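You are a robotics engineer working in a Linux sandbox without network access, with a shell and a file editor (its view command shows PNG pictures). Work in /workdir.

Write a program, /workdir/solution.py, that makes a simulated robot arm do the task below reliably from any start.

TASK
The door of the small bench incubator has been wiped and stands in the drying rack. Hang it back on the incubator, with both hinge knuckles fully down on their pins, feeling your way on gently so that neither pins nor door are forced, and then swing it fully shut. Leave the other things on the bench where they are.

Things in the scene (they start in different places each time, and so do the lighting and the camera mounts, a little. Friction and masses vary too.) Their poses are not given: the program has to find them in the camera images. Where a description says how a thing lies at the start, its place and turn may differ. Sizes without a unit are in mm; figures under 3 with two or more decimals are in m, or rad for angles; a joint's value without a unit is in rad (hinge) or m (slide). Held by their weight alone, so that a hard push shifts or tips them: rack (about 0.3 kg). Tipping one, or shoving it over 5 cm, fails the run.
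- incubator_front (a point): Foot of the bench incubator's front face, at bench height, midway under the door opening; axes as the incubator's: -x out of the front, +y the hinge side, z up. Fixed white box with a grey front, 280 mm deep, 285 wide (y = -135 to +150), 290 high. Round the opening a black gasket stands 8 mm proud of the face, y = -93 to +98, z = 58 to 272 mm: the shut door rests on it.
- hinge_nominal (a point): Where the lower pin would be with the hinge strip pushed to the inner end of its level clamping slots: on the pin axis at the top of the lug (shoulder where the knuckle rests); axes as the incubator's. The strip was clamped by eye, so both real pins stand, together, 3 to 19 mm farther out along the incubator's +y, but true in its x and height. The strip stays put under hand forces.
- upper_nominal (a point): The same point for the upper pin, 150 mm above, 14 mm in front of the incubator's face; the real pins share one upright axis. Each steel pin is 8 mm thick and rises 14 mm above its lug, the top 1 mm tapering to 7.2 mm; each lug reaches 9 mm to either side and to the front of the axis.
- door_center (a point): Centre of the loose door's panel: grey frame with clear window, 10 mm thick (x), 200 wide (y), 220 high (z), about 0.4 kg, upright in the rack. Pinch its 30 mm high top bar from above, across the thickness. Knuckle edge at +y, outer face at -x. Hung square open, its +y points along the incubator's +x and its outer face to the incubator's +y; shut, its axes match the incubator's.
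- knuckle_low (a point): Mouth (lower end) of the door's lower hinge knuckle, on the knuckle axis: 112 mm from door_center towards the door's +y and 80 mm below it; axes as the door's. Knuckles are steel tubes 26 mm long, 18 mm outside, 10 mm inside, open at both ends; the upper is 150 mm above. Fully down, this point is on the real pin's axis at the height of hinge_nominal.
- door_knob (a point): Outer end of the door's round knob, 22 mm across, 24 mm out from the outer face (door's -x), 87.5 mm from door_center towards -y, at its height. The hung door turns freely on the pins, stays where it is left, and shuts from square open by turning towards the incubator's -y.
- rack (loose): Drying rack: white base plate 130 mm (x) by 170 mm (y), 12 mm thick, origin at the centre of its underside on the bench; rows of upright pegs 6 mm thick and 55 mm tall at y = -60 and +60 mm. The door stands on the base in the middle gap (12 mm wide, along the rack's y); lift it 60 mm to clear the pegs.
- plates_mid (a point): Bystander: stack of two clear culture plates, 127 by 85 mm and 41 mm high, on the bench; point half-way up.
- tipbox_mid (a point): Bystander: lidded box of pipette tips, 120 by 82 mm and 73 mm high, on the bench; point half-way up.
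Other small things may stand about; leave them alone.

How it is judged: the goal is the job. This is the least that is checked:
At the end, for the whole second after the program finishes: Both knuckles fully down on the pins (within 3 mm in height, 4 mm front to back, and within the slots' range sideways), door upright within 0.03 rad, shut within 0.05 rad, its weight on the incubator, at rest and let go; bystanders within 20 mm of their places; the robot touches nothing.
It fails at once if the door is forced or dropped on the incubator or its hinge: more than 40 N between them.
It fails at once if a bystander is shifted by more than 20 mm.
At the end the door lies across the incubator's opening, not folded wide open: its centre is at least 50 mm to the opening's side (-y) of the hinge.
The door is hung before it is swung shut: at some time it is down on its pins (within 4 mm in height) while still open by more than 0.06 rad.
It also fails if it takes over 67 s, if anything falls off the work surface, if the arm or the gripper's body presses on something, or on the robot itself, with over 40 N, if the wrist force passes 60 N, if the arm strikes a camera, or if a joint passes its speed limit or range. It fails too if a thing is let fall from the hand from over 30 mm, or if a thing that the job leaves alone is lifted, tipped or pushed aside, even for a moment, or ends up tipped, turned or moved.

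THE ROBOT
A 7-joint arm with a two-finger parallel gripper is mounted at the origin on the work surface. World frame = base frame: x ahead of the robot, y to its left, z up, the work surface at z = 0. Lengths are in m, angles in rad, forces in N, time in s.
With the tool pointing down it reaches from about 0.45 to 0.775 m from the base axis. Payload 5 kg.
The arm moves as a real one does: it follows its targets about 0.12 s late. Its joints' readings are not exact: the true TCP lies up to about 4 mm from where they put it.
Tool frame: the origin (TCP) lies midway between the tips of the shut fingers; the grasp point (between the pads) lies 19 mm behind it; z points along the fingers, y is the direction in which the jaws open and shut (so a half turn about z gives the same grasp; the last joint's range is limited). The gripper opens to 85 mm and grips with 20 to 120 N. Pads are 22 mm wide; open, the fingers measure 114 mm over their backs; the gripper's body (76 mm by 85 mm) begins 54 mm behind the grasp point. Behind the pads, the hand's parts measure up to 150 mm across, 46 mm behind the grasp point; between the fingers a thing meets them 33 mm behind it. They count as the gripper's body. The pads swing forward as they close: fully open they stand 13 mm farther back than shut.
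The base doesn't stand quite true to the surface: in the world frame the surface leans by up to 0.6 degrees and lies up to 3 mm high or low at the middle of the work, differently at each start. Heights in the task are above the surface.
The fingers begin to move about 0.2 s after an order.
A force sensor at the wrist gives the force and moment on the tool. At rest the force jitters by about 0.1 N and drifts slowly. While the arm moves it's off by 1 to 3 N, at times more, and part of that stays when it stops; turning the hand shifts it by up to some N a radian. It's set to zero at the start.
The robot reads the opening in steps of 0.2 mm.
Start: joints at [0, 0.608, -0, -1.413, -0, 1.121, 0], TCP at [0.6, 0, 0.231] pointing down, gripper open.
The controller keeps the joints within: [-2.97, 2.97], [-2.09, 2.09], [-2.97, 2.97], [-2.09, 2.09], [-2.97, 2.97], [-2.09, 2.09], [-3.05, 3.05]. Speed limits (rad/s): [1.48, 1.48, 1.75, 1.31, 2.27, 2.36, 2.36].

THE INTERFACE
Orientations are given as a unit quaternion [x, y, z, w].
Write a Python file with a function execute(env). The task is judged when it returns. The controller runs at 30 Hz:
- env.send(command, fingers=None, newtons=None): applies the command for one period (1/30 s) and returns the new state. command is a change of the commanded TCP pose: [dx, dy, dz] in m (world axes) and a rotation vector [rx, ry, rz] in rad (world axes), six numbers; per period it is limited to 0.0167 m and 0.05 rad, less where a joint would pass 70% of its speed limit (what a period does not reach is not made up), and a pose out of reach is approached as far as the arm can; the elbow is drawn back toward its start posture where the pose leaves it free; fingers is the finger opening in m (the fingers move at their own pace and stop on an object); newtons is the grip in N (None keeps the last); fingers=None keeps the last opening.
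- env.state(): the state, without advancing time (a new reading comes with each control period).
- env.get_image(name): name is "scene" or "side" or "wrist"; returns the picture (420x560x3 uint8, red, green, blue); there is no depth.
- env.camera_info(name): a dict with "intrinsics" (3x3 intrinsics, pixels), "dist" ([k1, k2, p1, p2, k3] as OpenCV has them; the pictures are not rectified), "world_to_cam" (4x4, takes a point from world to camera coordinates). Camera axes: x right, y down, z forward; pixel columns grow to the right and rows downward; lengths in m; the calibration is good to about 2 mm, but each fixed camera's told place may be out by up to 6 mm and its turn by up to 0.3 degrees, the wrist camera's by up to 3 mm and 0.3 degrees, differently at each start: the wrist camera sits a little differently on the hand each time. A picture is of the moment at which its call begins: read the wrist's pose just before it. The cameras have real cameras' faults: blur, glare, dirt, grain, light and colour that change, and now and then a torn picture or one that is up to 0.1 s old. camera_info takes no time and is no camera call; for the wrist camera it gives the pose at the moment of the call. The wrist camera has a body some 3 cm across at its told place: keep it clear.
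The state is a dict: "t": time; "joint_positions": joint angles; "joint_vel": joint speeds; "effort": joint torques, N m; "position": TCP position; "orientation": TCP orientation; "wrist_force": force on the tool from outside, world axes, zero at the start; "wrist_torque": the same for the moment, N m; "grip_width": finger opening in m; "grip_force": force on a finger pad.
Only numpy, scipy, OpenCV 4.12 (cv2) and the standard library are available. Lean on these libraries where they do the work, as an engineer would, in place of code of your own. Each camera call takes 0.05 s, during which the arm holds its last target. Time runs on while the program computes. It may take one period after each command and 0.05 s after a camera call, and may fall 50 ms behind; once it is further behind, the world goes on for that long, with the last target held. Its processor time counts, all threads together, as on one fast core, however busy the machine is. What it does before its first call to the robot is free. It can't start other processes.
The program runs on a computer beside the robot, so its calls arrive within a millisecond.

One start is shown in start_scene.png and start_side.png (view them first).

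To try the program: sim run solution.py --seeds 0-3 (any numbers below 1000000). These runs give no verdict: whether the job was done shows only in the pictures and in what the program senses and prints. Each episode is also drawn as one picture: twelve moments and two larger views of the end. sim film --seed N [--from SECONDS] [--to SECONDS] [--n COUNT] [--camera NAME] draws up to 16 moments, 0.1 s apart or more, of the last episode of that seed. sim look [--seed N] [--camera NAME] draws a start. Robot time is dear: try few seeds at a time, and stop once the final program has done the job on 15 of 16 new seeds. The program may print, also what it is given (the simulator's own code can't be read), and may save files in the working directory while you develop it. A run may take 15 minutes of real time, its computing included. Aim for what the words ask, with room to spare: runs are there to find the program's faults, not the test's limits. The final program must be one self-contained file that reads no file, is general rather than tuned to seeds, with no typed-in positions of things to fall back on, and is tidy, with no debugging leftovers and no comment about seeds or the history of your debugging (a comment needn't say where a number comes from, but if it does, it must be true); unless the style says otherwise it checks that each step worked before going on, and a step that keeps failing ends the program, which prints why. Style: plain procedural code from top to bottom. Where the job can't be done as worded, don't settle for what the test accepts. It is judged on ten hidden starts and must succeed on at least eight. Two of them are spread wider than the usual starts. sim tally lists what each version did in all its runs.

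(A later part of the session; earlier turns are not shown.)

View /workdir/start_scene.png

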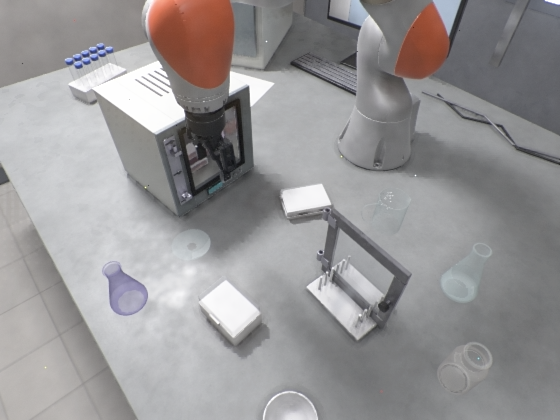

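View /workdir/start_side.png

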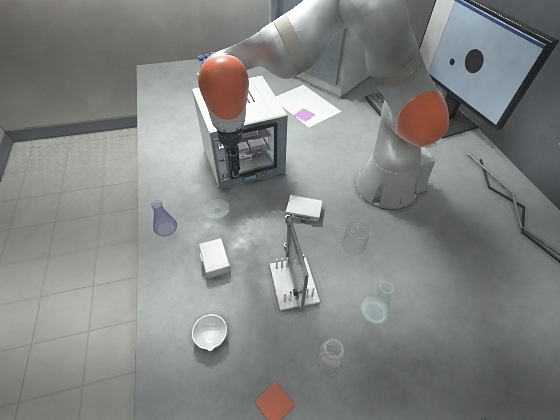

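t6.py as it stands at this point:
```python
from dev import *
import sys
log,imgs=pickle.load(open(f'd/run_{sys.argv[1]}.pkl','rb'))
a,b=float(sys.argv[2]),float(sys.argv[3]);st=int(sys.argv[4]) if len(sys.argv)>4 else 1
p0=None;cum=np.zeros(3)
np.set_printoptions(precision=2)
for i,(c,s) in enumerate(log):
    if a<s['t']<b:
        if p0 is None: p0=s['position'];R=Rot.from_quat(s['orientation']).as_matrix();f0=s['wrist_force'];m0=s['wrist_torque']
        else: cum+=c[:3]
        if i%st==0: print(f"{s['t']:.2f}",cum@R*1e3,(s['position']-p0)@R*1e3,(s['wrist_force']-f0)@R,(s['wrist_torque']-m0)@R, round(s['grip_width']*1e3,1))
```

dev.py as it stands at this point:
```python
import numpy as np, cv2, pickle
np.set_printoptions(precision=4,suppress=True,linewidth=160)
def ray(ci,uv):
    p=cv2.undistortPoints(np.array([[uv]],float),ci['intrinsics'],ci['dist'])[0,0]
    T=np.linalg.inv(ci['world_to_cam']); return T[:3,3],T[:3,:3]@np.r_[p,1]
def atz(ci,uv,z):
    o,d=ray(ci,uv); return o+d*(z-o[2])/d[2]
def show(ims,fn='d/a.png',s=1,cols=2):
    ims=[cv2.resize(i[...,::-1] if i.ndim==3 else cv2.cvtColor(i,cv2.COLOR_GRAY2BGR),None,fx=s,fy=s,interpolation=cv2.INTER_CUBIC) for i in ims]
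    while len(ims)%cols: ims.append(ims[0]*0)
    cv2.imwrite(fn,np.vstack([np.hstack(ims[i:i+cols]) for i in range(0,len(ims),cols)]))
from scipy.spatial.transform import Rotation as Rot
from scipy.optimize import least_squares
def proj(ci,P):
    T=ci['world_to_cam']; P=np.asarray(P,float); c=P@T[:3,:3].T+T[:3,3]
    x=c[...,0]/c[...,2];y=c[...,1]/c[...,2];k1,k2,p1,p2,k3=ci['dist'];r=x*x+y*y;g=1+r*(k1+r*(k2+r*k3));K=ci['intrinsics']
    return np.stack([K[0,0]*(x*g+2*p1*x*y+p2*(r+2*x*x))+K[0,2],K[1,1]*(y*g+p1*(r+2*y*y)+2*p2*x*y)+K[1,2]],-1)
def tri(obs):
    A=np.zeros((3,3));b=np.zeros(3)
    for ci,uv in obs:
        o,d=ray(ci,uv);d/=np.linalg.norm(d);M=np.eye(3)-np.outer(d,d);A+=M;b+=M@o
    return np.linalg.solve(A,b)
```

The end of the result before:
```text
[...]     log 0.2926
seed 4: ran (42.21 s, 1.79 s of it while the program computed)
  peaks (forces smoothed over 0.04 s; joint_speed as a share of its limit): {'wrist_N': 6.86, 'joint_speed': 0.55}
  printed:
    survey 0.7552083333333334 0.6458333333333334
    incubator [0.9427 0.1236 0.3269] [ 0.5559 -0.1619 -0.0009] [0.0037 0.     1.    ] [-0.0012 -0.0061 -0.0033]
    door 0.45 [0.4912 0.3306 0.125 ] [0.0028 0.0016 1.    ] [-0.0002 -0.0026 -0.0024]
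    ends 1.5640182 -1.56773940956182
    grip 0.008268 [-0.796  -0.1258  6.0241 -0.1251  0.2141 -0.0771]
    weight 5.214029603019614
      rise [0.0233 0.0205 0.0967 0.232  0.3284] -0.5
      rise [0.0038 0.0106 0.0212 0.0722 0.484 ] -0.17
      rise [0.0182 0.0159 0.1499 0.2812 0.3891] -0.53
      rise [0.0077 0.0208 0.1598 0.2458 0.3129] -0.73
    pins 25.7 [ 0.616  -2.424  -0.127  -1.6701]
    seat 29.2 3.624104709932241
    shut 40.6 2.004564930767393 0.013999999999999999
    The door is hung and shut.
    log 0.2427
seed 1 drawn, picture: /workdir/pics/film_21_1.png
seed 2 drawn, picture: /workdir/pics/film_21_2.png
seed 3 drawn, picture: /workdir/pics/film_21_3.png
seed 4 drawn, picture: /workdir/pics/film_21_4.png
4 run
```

```bash
cd /workdir; python3 t6.py 0.2427 26.8 30 3; echo; python3 t6.py 0.2556 26.6 29.8 4; echo;  python3 t6.py 0.2987 26.6 29.8 4
cat > t7.py <<'E'
from dev import show,pickle
from work import *
import sys,glob
np.set_printoptions(precision=2,suppress=True,linewidth=160)
def draw(v,T,edges,s=2):
    im=cv2.resize(cv2.cvtColor(v['gray'].astype(np.uint8),cv2.COLOR_GRAY2RGB),None,fx=s,fy=s,interpolation=cv2.INTER_CUBIC)
    P=edges(apply(np.linalg.inv(T),v['eye']))[0]
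    for u,k in zip(*project(v,apply(T,P))):
        if k: cv2.circle(im,tuple(np.rint((u+.5)*s-.5).astype(int).tolist()),1,(255,0,0),-1)
    return im
def load(f):
    log,imgs=pickle.load(open(f,'rb'))
    imgs=imgs[:-3]
    return [make_view(imgs[i][0],[x[1] for x in imgs[i:i+3]],imgs[i+2][2]) for i in range(0,len(imgs),3)]
if __name__=='__main__':
  ims=[]
  for k in sys.argv[1:]:
    V=load(f'd/run_{k}.pkl'); I,_=find_incubator(V[:2]); D,_=find_door(V[:2],I)
    sp=np.array([0.02, 0.02, 0.006, 0.005, 0.01, 0.1])
    for vs in (V[3:4],V[4:5],V[3:5]):
        D2,q=fit_frame(vs,D,door_edges,(0.010, 0.006, 0.003, 0.002),sp); print(k,D2[:3,3]*1e3,D2[:3,2]*1e3,round(q,2))
    ims+=[draw(v,D2,door_edges)[:560,260:860] for v in V[3:5]]+[draw(V[-1],pose((9,9,9)),door_edges)[:560,260:860]]
  show(ims,cols=3)
E
python3 t7.py 0.2427 0.2987 0.2556
```

View /workdir/d/a.png

```text
26.88 [0. 0. 0.] [0.   0.23 0.05] [-0.37  0.03 -0.31] [ 0.02 -0.    0.  ] 8.3
26.98 [0. 0. 0.] [0.01 0.33 0.08] [-0.17 -0.19 -0.08] [ 0.03 -0.01 -0.01] 8.3
27.07 [-0.   -0.    0.53] [0.01 0.35 0.14] [-0.28  0.12 -0.2 ] [ 0.03  0.01 -0.  ] 8.3
27.18 [-0.01 -0.01  1.33] [0.01 0.34 0.65] [-0.61  0.03 -0.16] [ 0.03  0.01 -0.01] 8.3
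27.27 [-0.01 -0.01  2.13] [0.01 0.35 1.4 ] [-0.05 -0.07 -0.47] [0.02 0.01 0.  ] 8.3
27.38 [-0.01 -0.02  2.93] [-0.    0.35  2.19] [-0.28 -0.39 -0.11] [ 0.04 -0.01 -0.01] 8.3
27.48 [-0.02 -0.02  3.73] [0.   0.34 2.98] [ 0.08 -0.31 -0.15] [0.02 0.01 0.  ] 8.3
27.57 [-0.02 -0.02  4.53] [-0.    0.34  3.78] [ 0.    0.08 -0.38] [ 0.03  0.01 -0.  ] 8.3
27.68 [-0.03 -0.03  5.33] [-0.01  0.33  4.58] [ 0.14  0.09 -0.3 ] [ 0.03 -0.   -0.  ] 8.3
27.77 [-0.03 -0.03  6.13] [-0.02  0.33  5.38] [ 0.32 -0.1  -0.07] [ 0.03  0.01 -0.01] 8.3
27.88 [-0.03 -0.04  6.93] [-0.02  0.32  6.18] [ 0.08  0.02 -0.64] [ 0.03  0.01 -0.  ] 8.3
27.98 [-0.04 -0.04  7.73] [-0.03  0.32  6.98] [-0.05 -0.07 -0.02] [ 0.02  0.   -0.02] 8.3
28.07 [-0.04 -0.05  8.53] [-0.03  0.32  7.78] [-0.12  0.1  -0.05] [ 0.03 -0.   -0.01] 8.3
28.18 [-0.05 -0.05  9.33] [-0.04  0.31  8.58] [-0.07  0.39 -0.21] [ 0.03  0.01 -0.02] 8.3
28.27 [-0.05 -0.06 10.13] [-0.04  0.31  9.38] [ 0.37 -0.35 -0.27] [0.04 0.   0.  ] 8.3
28.38 [-0.05 -0.06 10.93] [-0.05  0.31 10.18] [ 0.38 -0.3  -0.11] [ 0.01  0.01 -0.01] 8.3
28.48 [-0.06 -0.06 11.73] [-0.05  0.3  10.98] [ 0.   -0.19 -0.32] [ 0.03  0.   -0.02] 8.3
28.57 [-0.06 -0.07 12.53] [-0.05  0.3  11.77] [ 0.13  0.12 -0.36] [ 0.01  0.01 -0.01] 8.3
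28.68 [-0.07 -0.07 13.33] [-0.05  0.29 12.58] [ 0.34 -0.12 -0.6 ] [ 0.04  0.01 -0.01] 8.3
28.77 [-0.07 -0.08 14.13] [-0.06  0.29 13.38] [ 0.04 -0.19 -0.05] [0.02 0.01 0.01] 8.3
28.88 [-0.07 -0.08 14.93] [-0.06  0.29 14.18] [-0.07 -0.19 -0.43] [0.01 0.01 0.  ] 8.3
28.98 [-0.08 -0.09 15.73] [-0.07  0.28 14.97] [ 0.07  0.31 -0.04] [ 0.02 -0.01 -0.  ] 8.3
29.07 [-0.08 -0.09 16.53] [-0.08  0.27 15.76] [-0.5  -0.16 -1.79] [0.   0.02 0.01] 8.3
29.18 [-0.08 -0.09 16.38] [-0.17  0.17 16.31] [-2.87  0.17 -9.16] [-0.13 -0.13  0.04] 8.3
29.27 [-0.08 -0.09 16.38] [-0.18  0.18 16.26] [-1.48  0.21 -5.36] [-0.07  0.07  0.05] 8.3
29.38 [-0.08 -0.09 16.38] [-0.16  0.19 16.23] [-1.39  0.24 -5.11] [-0.07  0.09  0.05] 8.3
29.48 [-0.08 -0.09 16.38] [-0.08  0.15 16.21] [-0.11 -0.08 -5.17] [ 0.02  0.01 -0.  ] 21.7
29.57 [-0.08 -0.09 16.38] [-0.07  0.14 16.19] [ 0.14 -0.   -5.17] [0.03 0.01 0.  ] 26.1
29.68 [-0.08 -0.09 16.38] [-0.08  0.14 16.19] [-0.26 -0.07 -5.14] [ 0.05  0.03 -0.01] 26.1
29.77 [-0.08  0.56 16.38] [-0.1  0.2 16.2] [ 0.25 -0.23 -5.32] [0.03 0.03 0.01] 26.1
29.88 [-0.05  2.41 16.38] [-0.08  0.97 16.22] [ 0.44 -0.91 -5.85] [ 0.03 -0.   -0.01] 26.1
29.98 [ 0.05  5.36 16.38] [-0.04  2.78 16.24] [ 0.19 -1.16 -5.88] [0.04 0.02 0.  ] 26.1

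26.62 [0. 0. 0.] [0. 0. 0.] [0. 0. 0.] [0. 0. 0.] 8.4
26.76 [-0.   -0.    1.07] [0.   0.   1.06] [ 0.07 -0.06 -0.46] [0.02 0.02 0.02] 8.4
26.89 [-0.01 -0.    2.13] [-0.    0.    2.12] [-0.13  0.25 -0.57] [ 0.02  0.   -0.01] 8.4
27.02 [-0.01 -0.    3.2 ] [-0.    0.    3.19] [-0.27 -0.17 -0.37] [ 0.02  0.01 -0.  ] 8.4
27.16 [-0.01 -0.01  4.27] [-0.01  0.    4.26] [ 0.06 -0.41 -0.28] [ 0.02 -0.   -0.01] 8.4
27.29 [-0.01 -0.01  5.33] [-0.01  0.    5.32] [-0.1  -0.1  -0.14] [ 0.01  0.01 -0.01] 8.4
27.43 [-0.02 -0.01  6.4 ] [-0.01  0.    6.39] [-0.09 -0.21 -0.41] [ 0.01  0.02 -0.  ] 8.4
27.56 [-0.02 -0.01  7.47] [-0.02 -0.    7.46] [ 0.19 -0.35 -0.33] [ 0.01 -0.   -0.01] 8.4
27.69 [-0.02 -0.01  8.53] [-0.02 -0.    8.52] [ 0.07 -0.14 -0.56] [ 0.01  0.02 -0.01] 8.4
27.82 [-0.02 -0.01  9.6 ] [-0.02 -0.    9.59] [-0.18  0.26 -0.89] [ 0.  0. -0.] 8.4
27.96 [-0.03 -0.01 10.67] [-0.02 -0.   10.66] [-0.17 -0.13 -0.73] [ 0.01 -0.   -0.01] 8.4
28.09 [-0.03 -0.02 11.73] [-0.02 -0.01 11.72] [-0.09 -0.39 -0.58] [ 0.01 -0.   -0.01] 8.4
28.23 [-0.03 -0.02 12.8 ] [-0.02 -0.   12.79] [-0.09 -0.5  -0.56] [ 0.02  0.   -0.01] 8.4
28.36 [-0.04 -0.02 13.87] [-0.03 -0.01 13.86] [ 0.3  -0.52 -0.24] [ 0.03  0.02 -0.01] 8.4
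28.49 [-0.04 -0.02 14.93] [-0.03 -0.01 14.92] [ 0.31 -0.52 -0.69] [ 0.01  0.03 -0.01] 8.4
28.62 [-0.04 -0.02 16.  ] [-0.04 -0.01 16.  ] [ 0.3   0.03 -0.07] [ 0.01  0.01 -0.01] 8.4
28.76 [-0.04 -0.02 17.07] [-0.04 -0.01 17.06] [ 0.01 -0.15 -0.43] [ 0.02  0.01 -0.01] 8.4
28.89 [-0.05 -0.02 18.13] [-0.04 -0.01 18.12] [ 0.06 -0.17 -0.61] [ 0.    0.01 -0.  ] 8.4
29.02 [-0.05 -0.03 19.2 ] [-0.04 -0.05 19.13] [-0.75 -0.31 -3.56] [-0.03  0.17 -0.01] 8.4
29.16 [-0.05 -0.03 18.71] [-0.18 -0.17 19.41] [-2.56  0.05 -7.  ] [-0.12  0.    0.03] 8.4
29.29 [-0.05 -0.03 18.71] [-0.13 -0.14 19.34] [-1.52  0.19 -5.72] [-0.09  0.11  0.02] 8.4
29.43 [-0.05 -0.03 18.71] [-0.03 -0.12 19.38] [-0.04 -0.12 -4.28] [0.02 0.03 0.  ] 25.4
29.56 [-0.05 -0.03 18.71] [-0.02 -0.12 19.38] [-0.15 -0.42 -4.11] [ 0.02  0.04 -0.01] 26.1
29.69 [-0.05  0.62 18.71] [-0.08 -0.07 19.38] [-0.26 -0.53 -3.84] [ 0.03  0.02 -0.01] 26.1

26.66 [ 0.   -0.    0.27] [0.   0.01 0.22] [-0.15  0.05  0.07] [-0.    0.01 -0.02] 8.4
26.79 [ 0.   -0.    1.33] [-0.01  0.01  1.23] [ 0.34  0.23 -0.37] [-0.01 -0.02 -0.01] 8.4
26.93 [ 0.   -0.01  2.4 ] [0.   0.01 2.29] [0.07 0.69 0.27] [-0.    0.   -0.01] 8.4
27.06 [ 0.   -0.01  3.47] [0.   0.01 3.35] [-0.37  0.21  0.08] [-0.01  0.01 -0.  ] 8.4
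27.19 [ 0.01 -0.02  4.53] [-0.01  0.    4.42] [ 0.1  -0.07  0.49] [-0.02  0.01 -0.  ] 8.4
27.32 [ 0.01 -0.02  5.6 ] [-0.01  0.    5.49] [-0.09  0.33  0.07] [ 0.    0.   -0.01] 8.4
27.46 [ 0.01 -0.02  6.67] [-0.01 -0.01  6.55] [0.18 0.41 0.33] [-0.02 -0.01  0.  ] 8.4
27.59 [ 0.01 -0.03  7.73] [-0.   -0.01  7.62] [0.3  0.37 0.13] [-0.03 -0.    0.  ] 8.4
27.73 [ 0.01 -0.03  8.8 ] [ 0.   -0.01  8.69] [-0.38  0.13 -0.2 ] [-0.01  0.01 -0.01] 8.4
27.86 [ 0.01 -0.03  9.87] [ 0.   -0.01  9.75] [-0.13  0.4   0.18] [ 0.    0.01 -0.  ] 8.4
27.99 [ 0.01 -0.04 10.93] [ 0.01 -0.01 10.82] [-0.42  0.01  0.03] [-0.01  0.    0.  ] 8.4
28.12 [ 0.01 -0.04 12.  ] [-0.   -0.02 11.88] [-0.14  0.34  0.09] [-0.02  0.01  0.01] 8.4
28.26 [ 0.01 -0.04 13.07] [ 0.01 -0.02 12.95] [-0.02 -0.04 -0.05] [-0.01  0.01  0.01] 8.4
28.39 [ 0.02 -0.05 14.13] [ 0.01 -0.02 14.02] [-0.17  0.01 -0.3 ] [-0.01 -0.01 -0.01] 8.4
28.52 [ 0.02 -0.05 15.2 ] [ 0.01 -0.03 15.08] [-0.2  -0.12  0.06] [-0.01  0.01 -0.  ] 8.4
28.66 [ 0.02 -0.06 16.27] [ 0.01 -0.03 16.15] [ 0.2  -0.42  0.13] [-0.01  0.   -0.  ] 8.4
28.79 [ 0.02 -0.06 17.33] [ 0.01 -0.03 17.22] [-0.37 -0.04 -0.24] [-0.02  0.01 -0.01] 8.4
28.93 [ 0.02 -0.06 18.4 ] [ 0.01 -0.04 18.28] [-0.8   0.37 -0.95] [-0.01 -0.1  -0.  ] 8.4
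29.06 [ 0.02 -0.06 18.23] [-0.15 -0.16 18.86] [-2.1   0.72 -6.78] [-0.14 -0.06  0.05] 8.4
29.19 [ 0.02 -0.06 18.23] [-0.09 -0.13 18.77] [-1.25  0.48 -4.29] [-0.09  0.02  0.03] 8.4
29.32 [ 0.02 -0.06 18.23] [ 0.01 -0.15 18.75] [-0.04  0.18 -4.03] [-0.    0.06 -0.01] 21.8
29.46 [ 0.02 -0.06 18.23] [ 0.02 -0.16 18.74] [-0.1  0.3 -4.1] [-0.01  0.02 -0.01] 26.1
29.59 [ 0.02  0.23 18.23] [ 0.02 -0.15 18.75] [ 0.04  0.06 -4.49] [ 0.    0.03 -0.01] 26.1
29.73 [ 0.05  2.44 18.23] [ 0.01  0.67 18.76] [-0.63  0.17 -4.82] [-0.    0.04 -0.  ] 26.1
0.2427 [490.24 330.64 124.51] [  -1.77   -1.9  1000.  ] 0.57
0.2427 [491.69 329.39 126.57] [   1.34   -0.31 1000.  ] 0.54
0.2427 [491.12 330.59 125.03] [   2.68    1.57 1000.  ] 0.45
0.2987 [483.95 377.2  124.28] [ -4.44  -1.63 999.99] 0.71
0.2987 [486.27 380.53 122.65] [  -2.52   -0.47 1000.  ] 0.62
0.2987 [486.59 379.7  120.42] [   2.32   -2.05 1000.  ] 0.62
0.2556 [451.44 252.26 124.46] [  9.35   2.37 999.95] 0.64
0.2556 [447.11 249.06 126.01] [  5.54   2.31 999.98] 0.63
0.2556 [447.69 253.65 120.52] [ 10.1    2.56 999.95] 0.63
```

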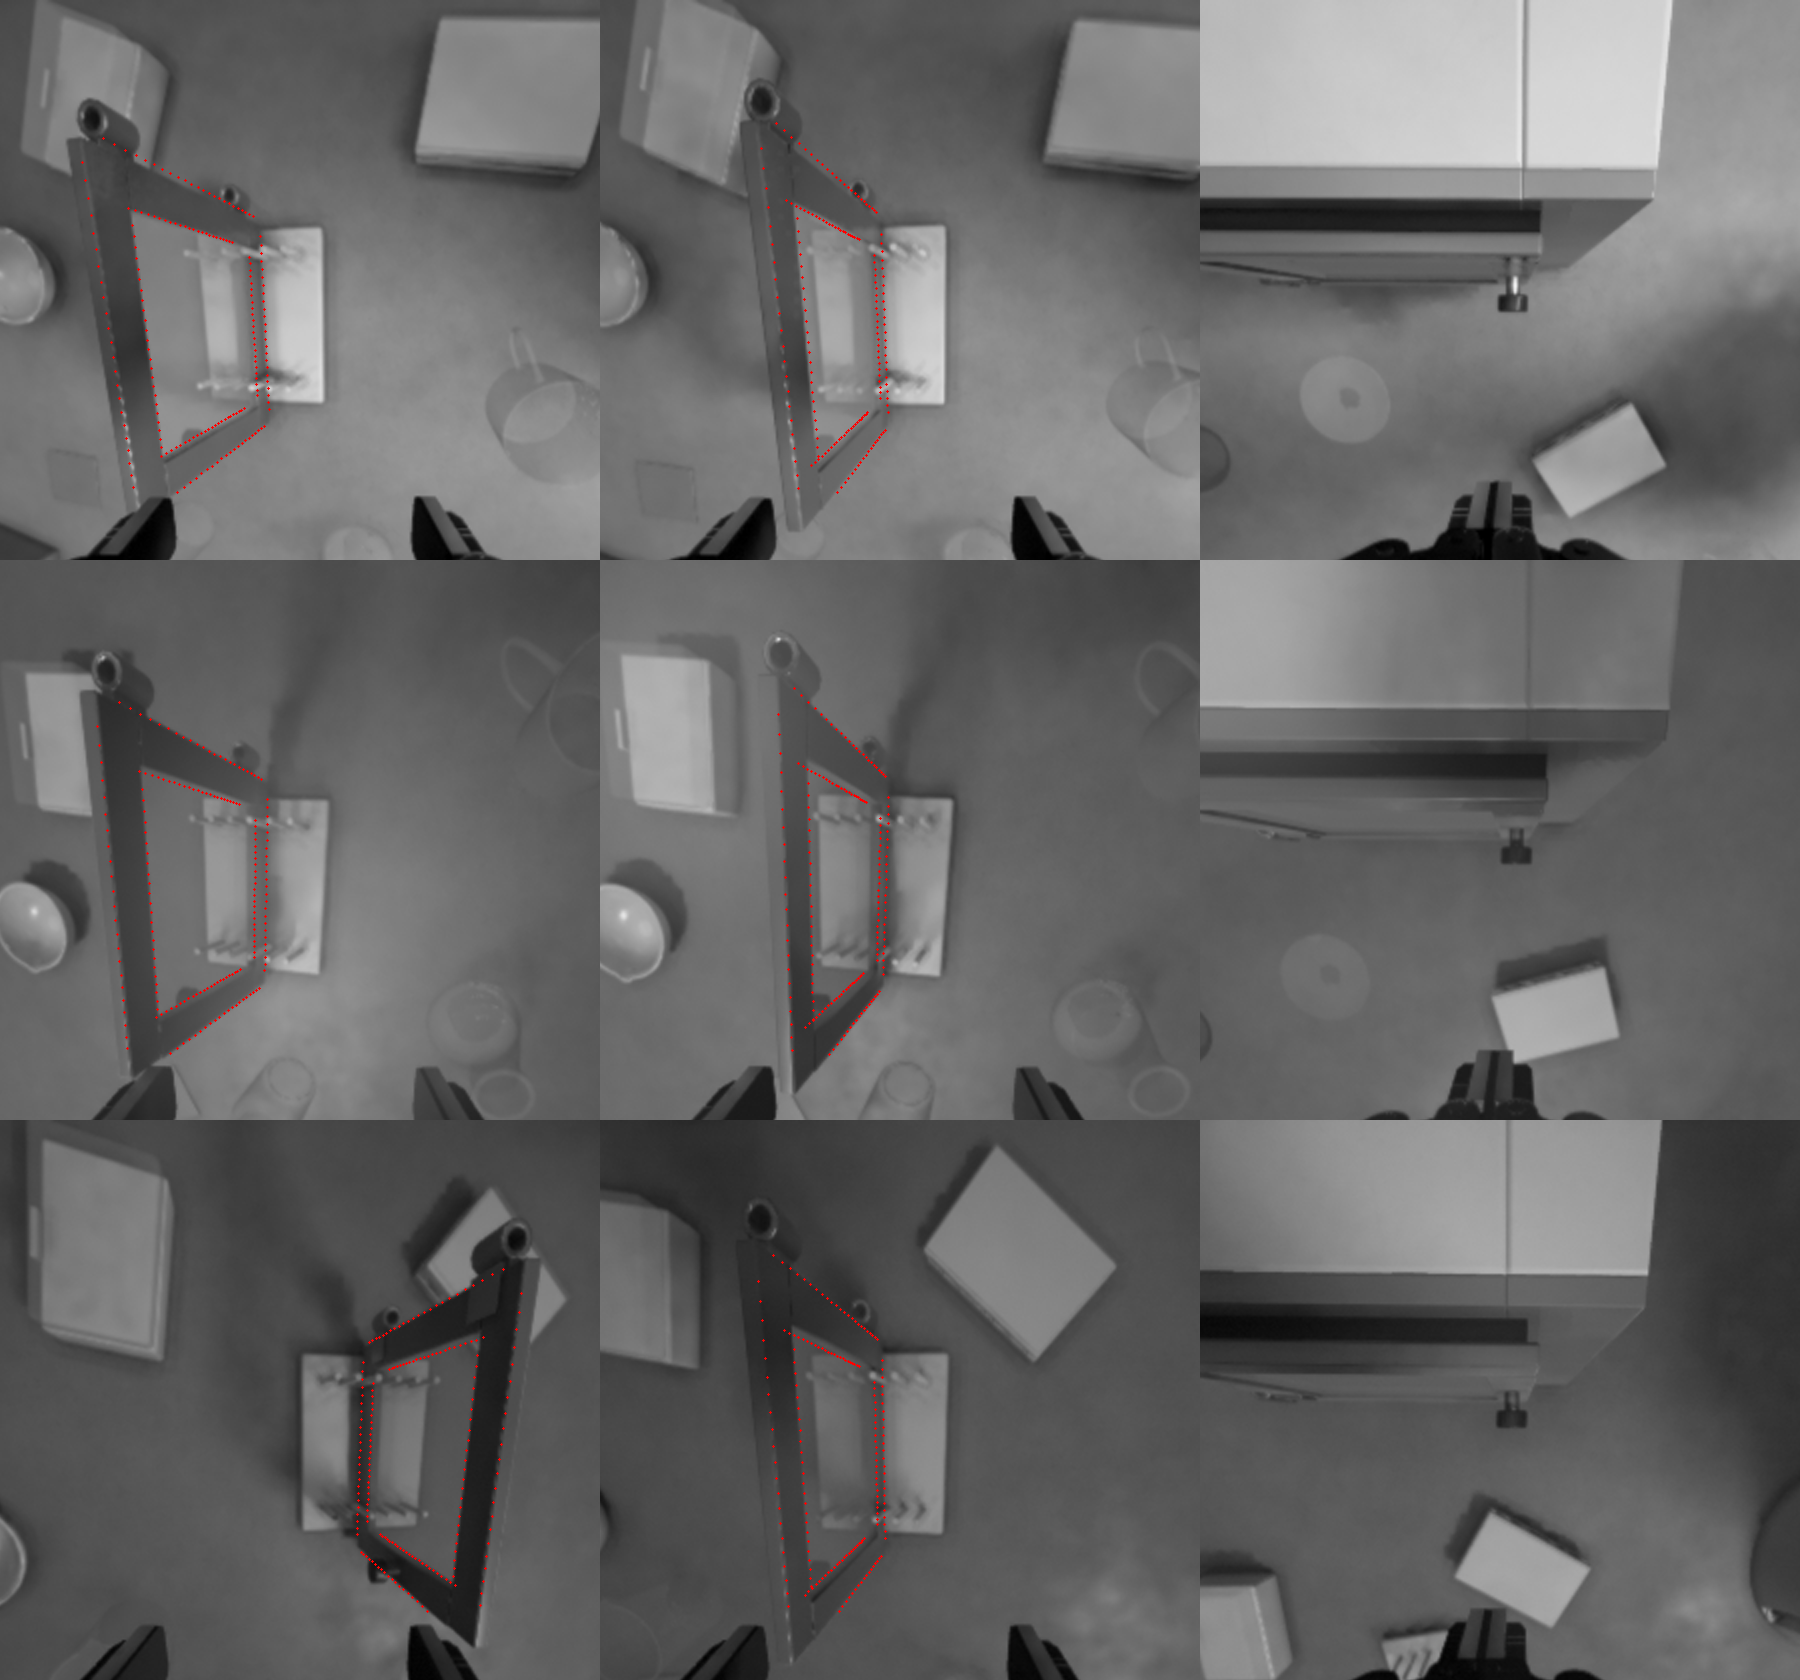

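```bash
cd /workdir; cat > t8.py <<'E'
from t7 import *
ims=[]
for k in ['0.2556','0.2427','0.2987','0.2926']:
    V=load(f'd/run_{k}.pkl'); I,_=find_incubator(V[:2]); D,_=find_door(V[:2],I)
    sp=np.array([0.02, 0.02, 0.006, 0.005, 0.01, 0.1])
    D2,q=fit_frame(V[3:5],D,door_edges,(0.010, 0.006, 0.003, 0.002),sp)
    for v in V[3:5]:
        eye=apply(np.linalg.inv(D2),v['eye']); print(k,eye*1e3)
        Yy,Zz=np.meshgrid(np.arange(130,-130,-.6)/1e3,np.arange(150,-130,-.6)/1e3)
        im=sample(v['gray'],project(v,apply(D2,np.stack([Yy*0+np.sign(eye[0])*.005,Yy,Zz],-1)))[0])
        im=cv2.cvtColor(np.clip(im*1.5,0,255).astype(np.uint8),cv2.COLOR_GRAY2RGB)
        for r in (DOOR_OUTER,DOOR_INNER):
            cv2.rectangle(im,(round((130-r[0]*1e3)/.6),round((150-r[2]*1e3)/.6)),(round((130-r[1]*1e3)/.6),round((150-r[3]*1e3)/.6)),(255,0,0),1)
        ims.append(im)
show(ims,cols=4)
E
python3 t8.py
```

View /workdir/d/a.png

```text
0.2556 [143.22 -26.48 296.19]
0.2556 [-100.72  -28.4   293.24]
0.2427 [-161.05  -20.32  293.36]
0.2427 [-97.27 -21.17 296.97]
0.2987 [-158.05  -32.44  294.37]
0.2987 [-94.37 -28.82 297.92]
0.2926 [-157.82  -27.53  295.13]
0.2926 [-94.02 -26.37 298.28]
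```

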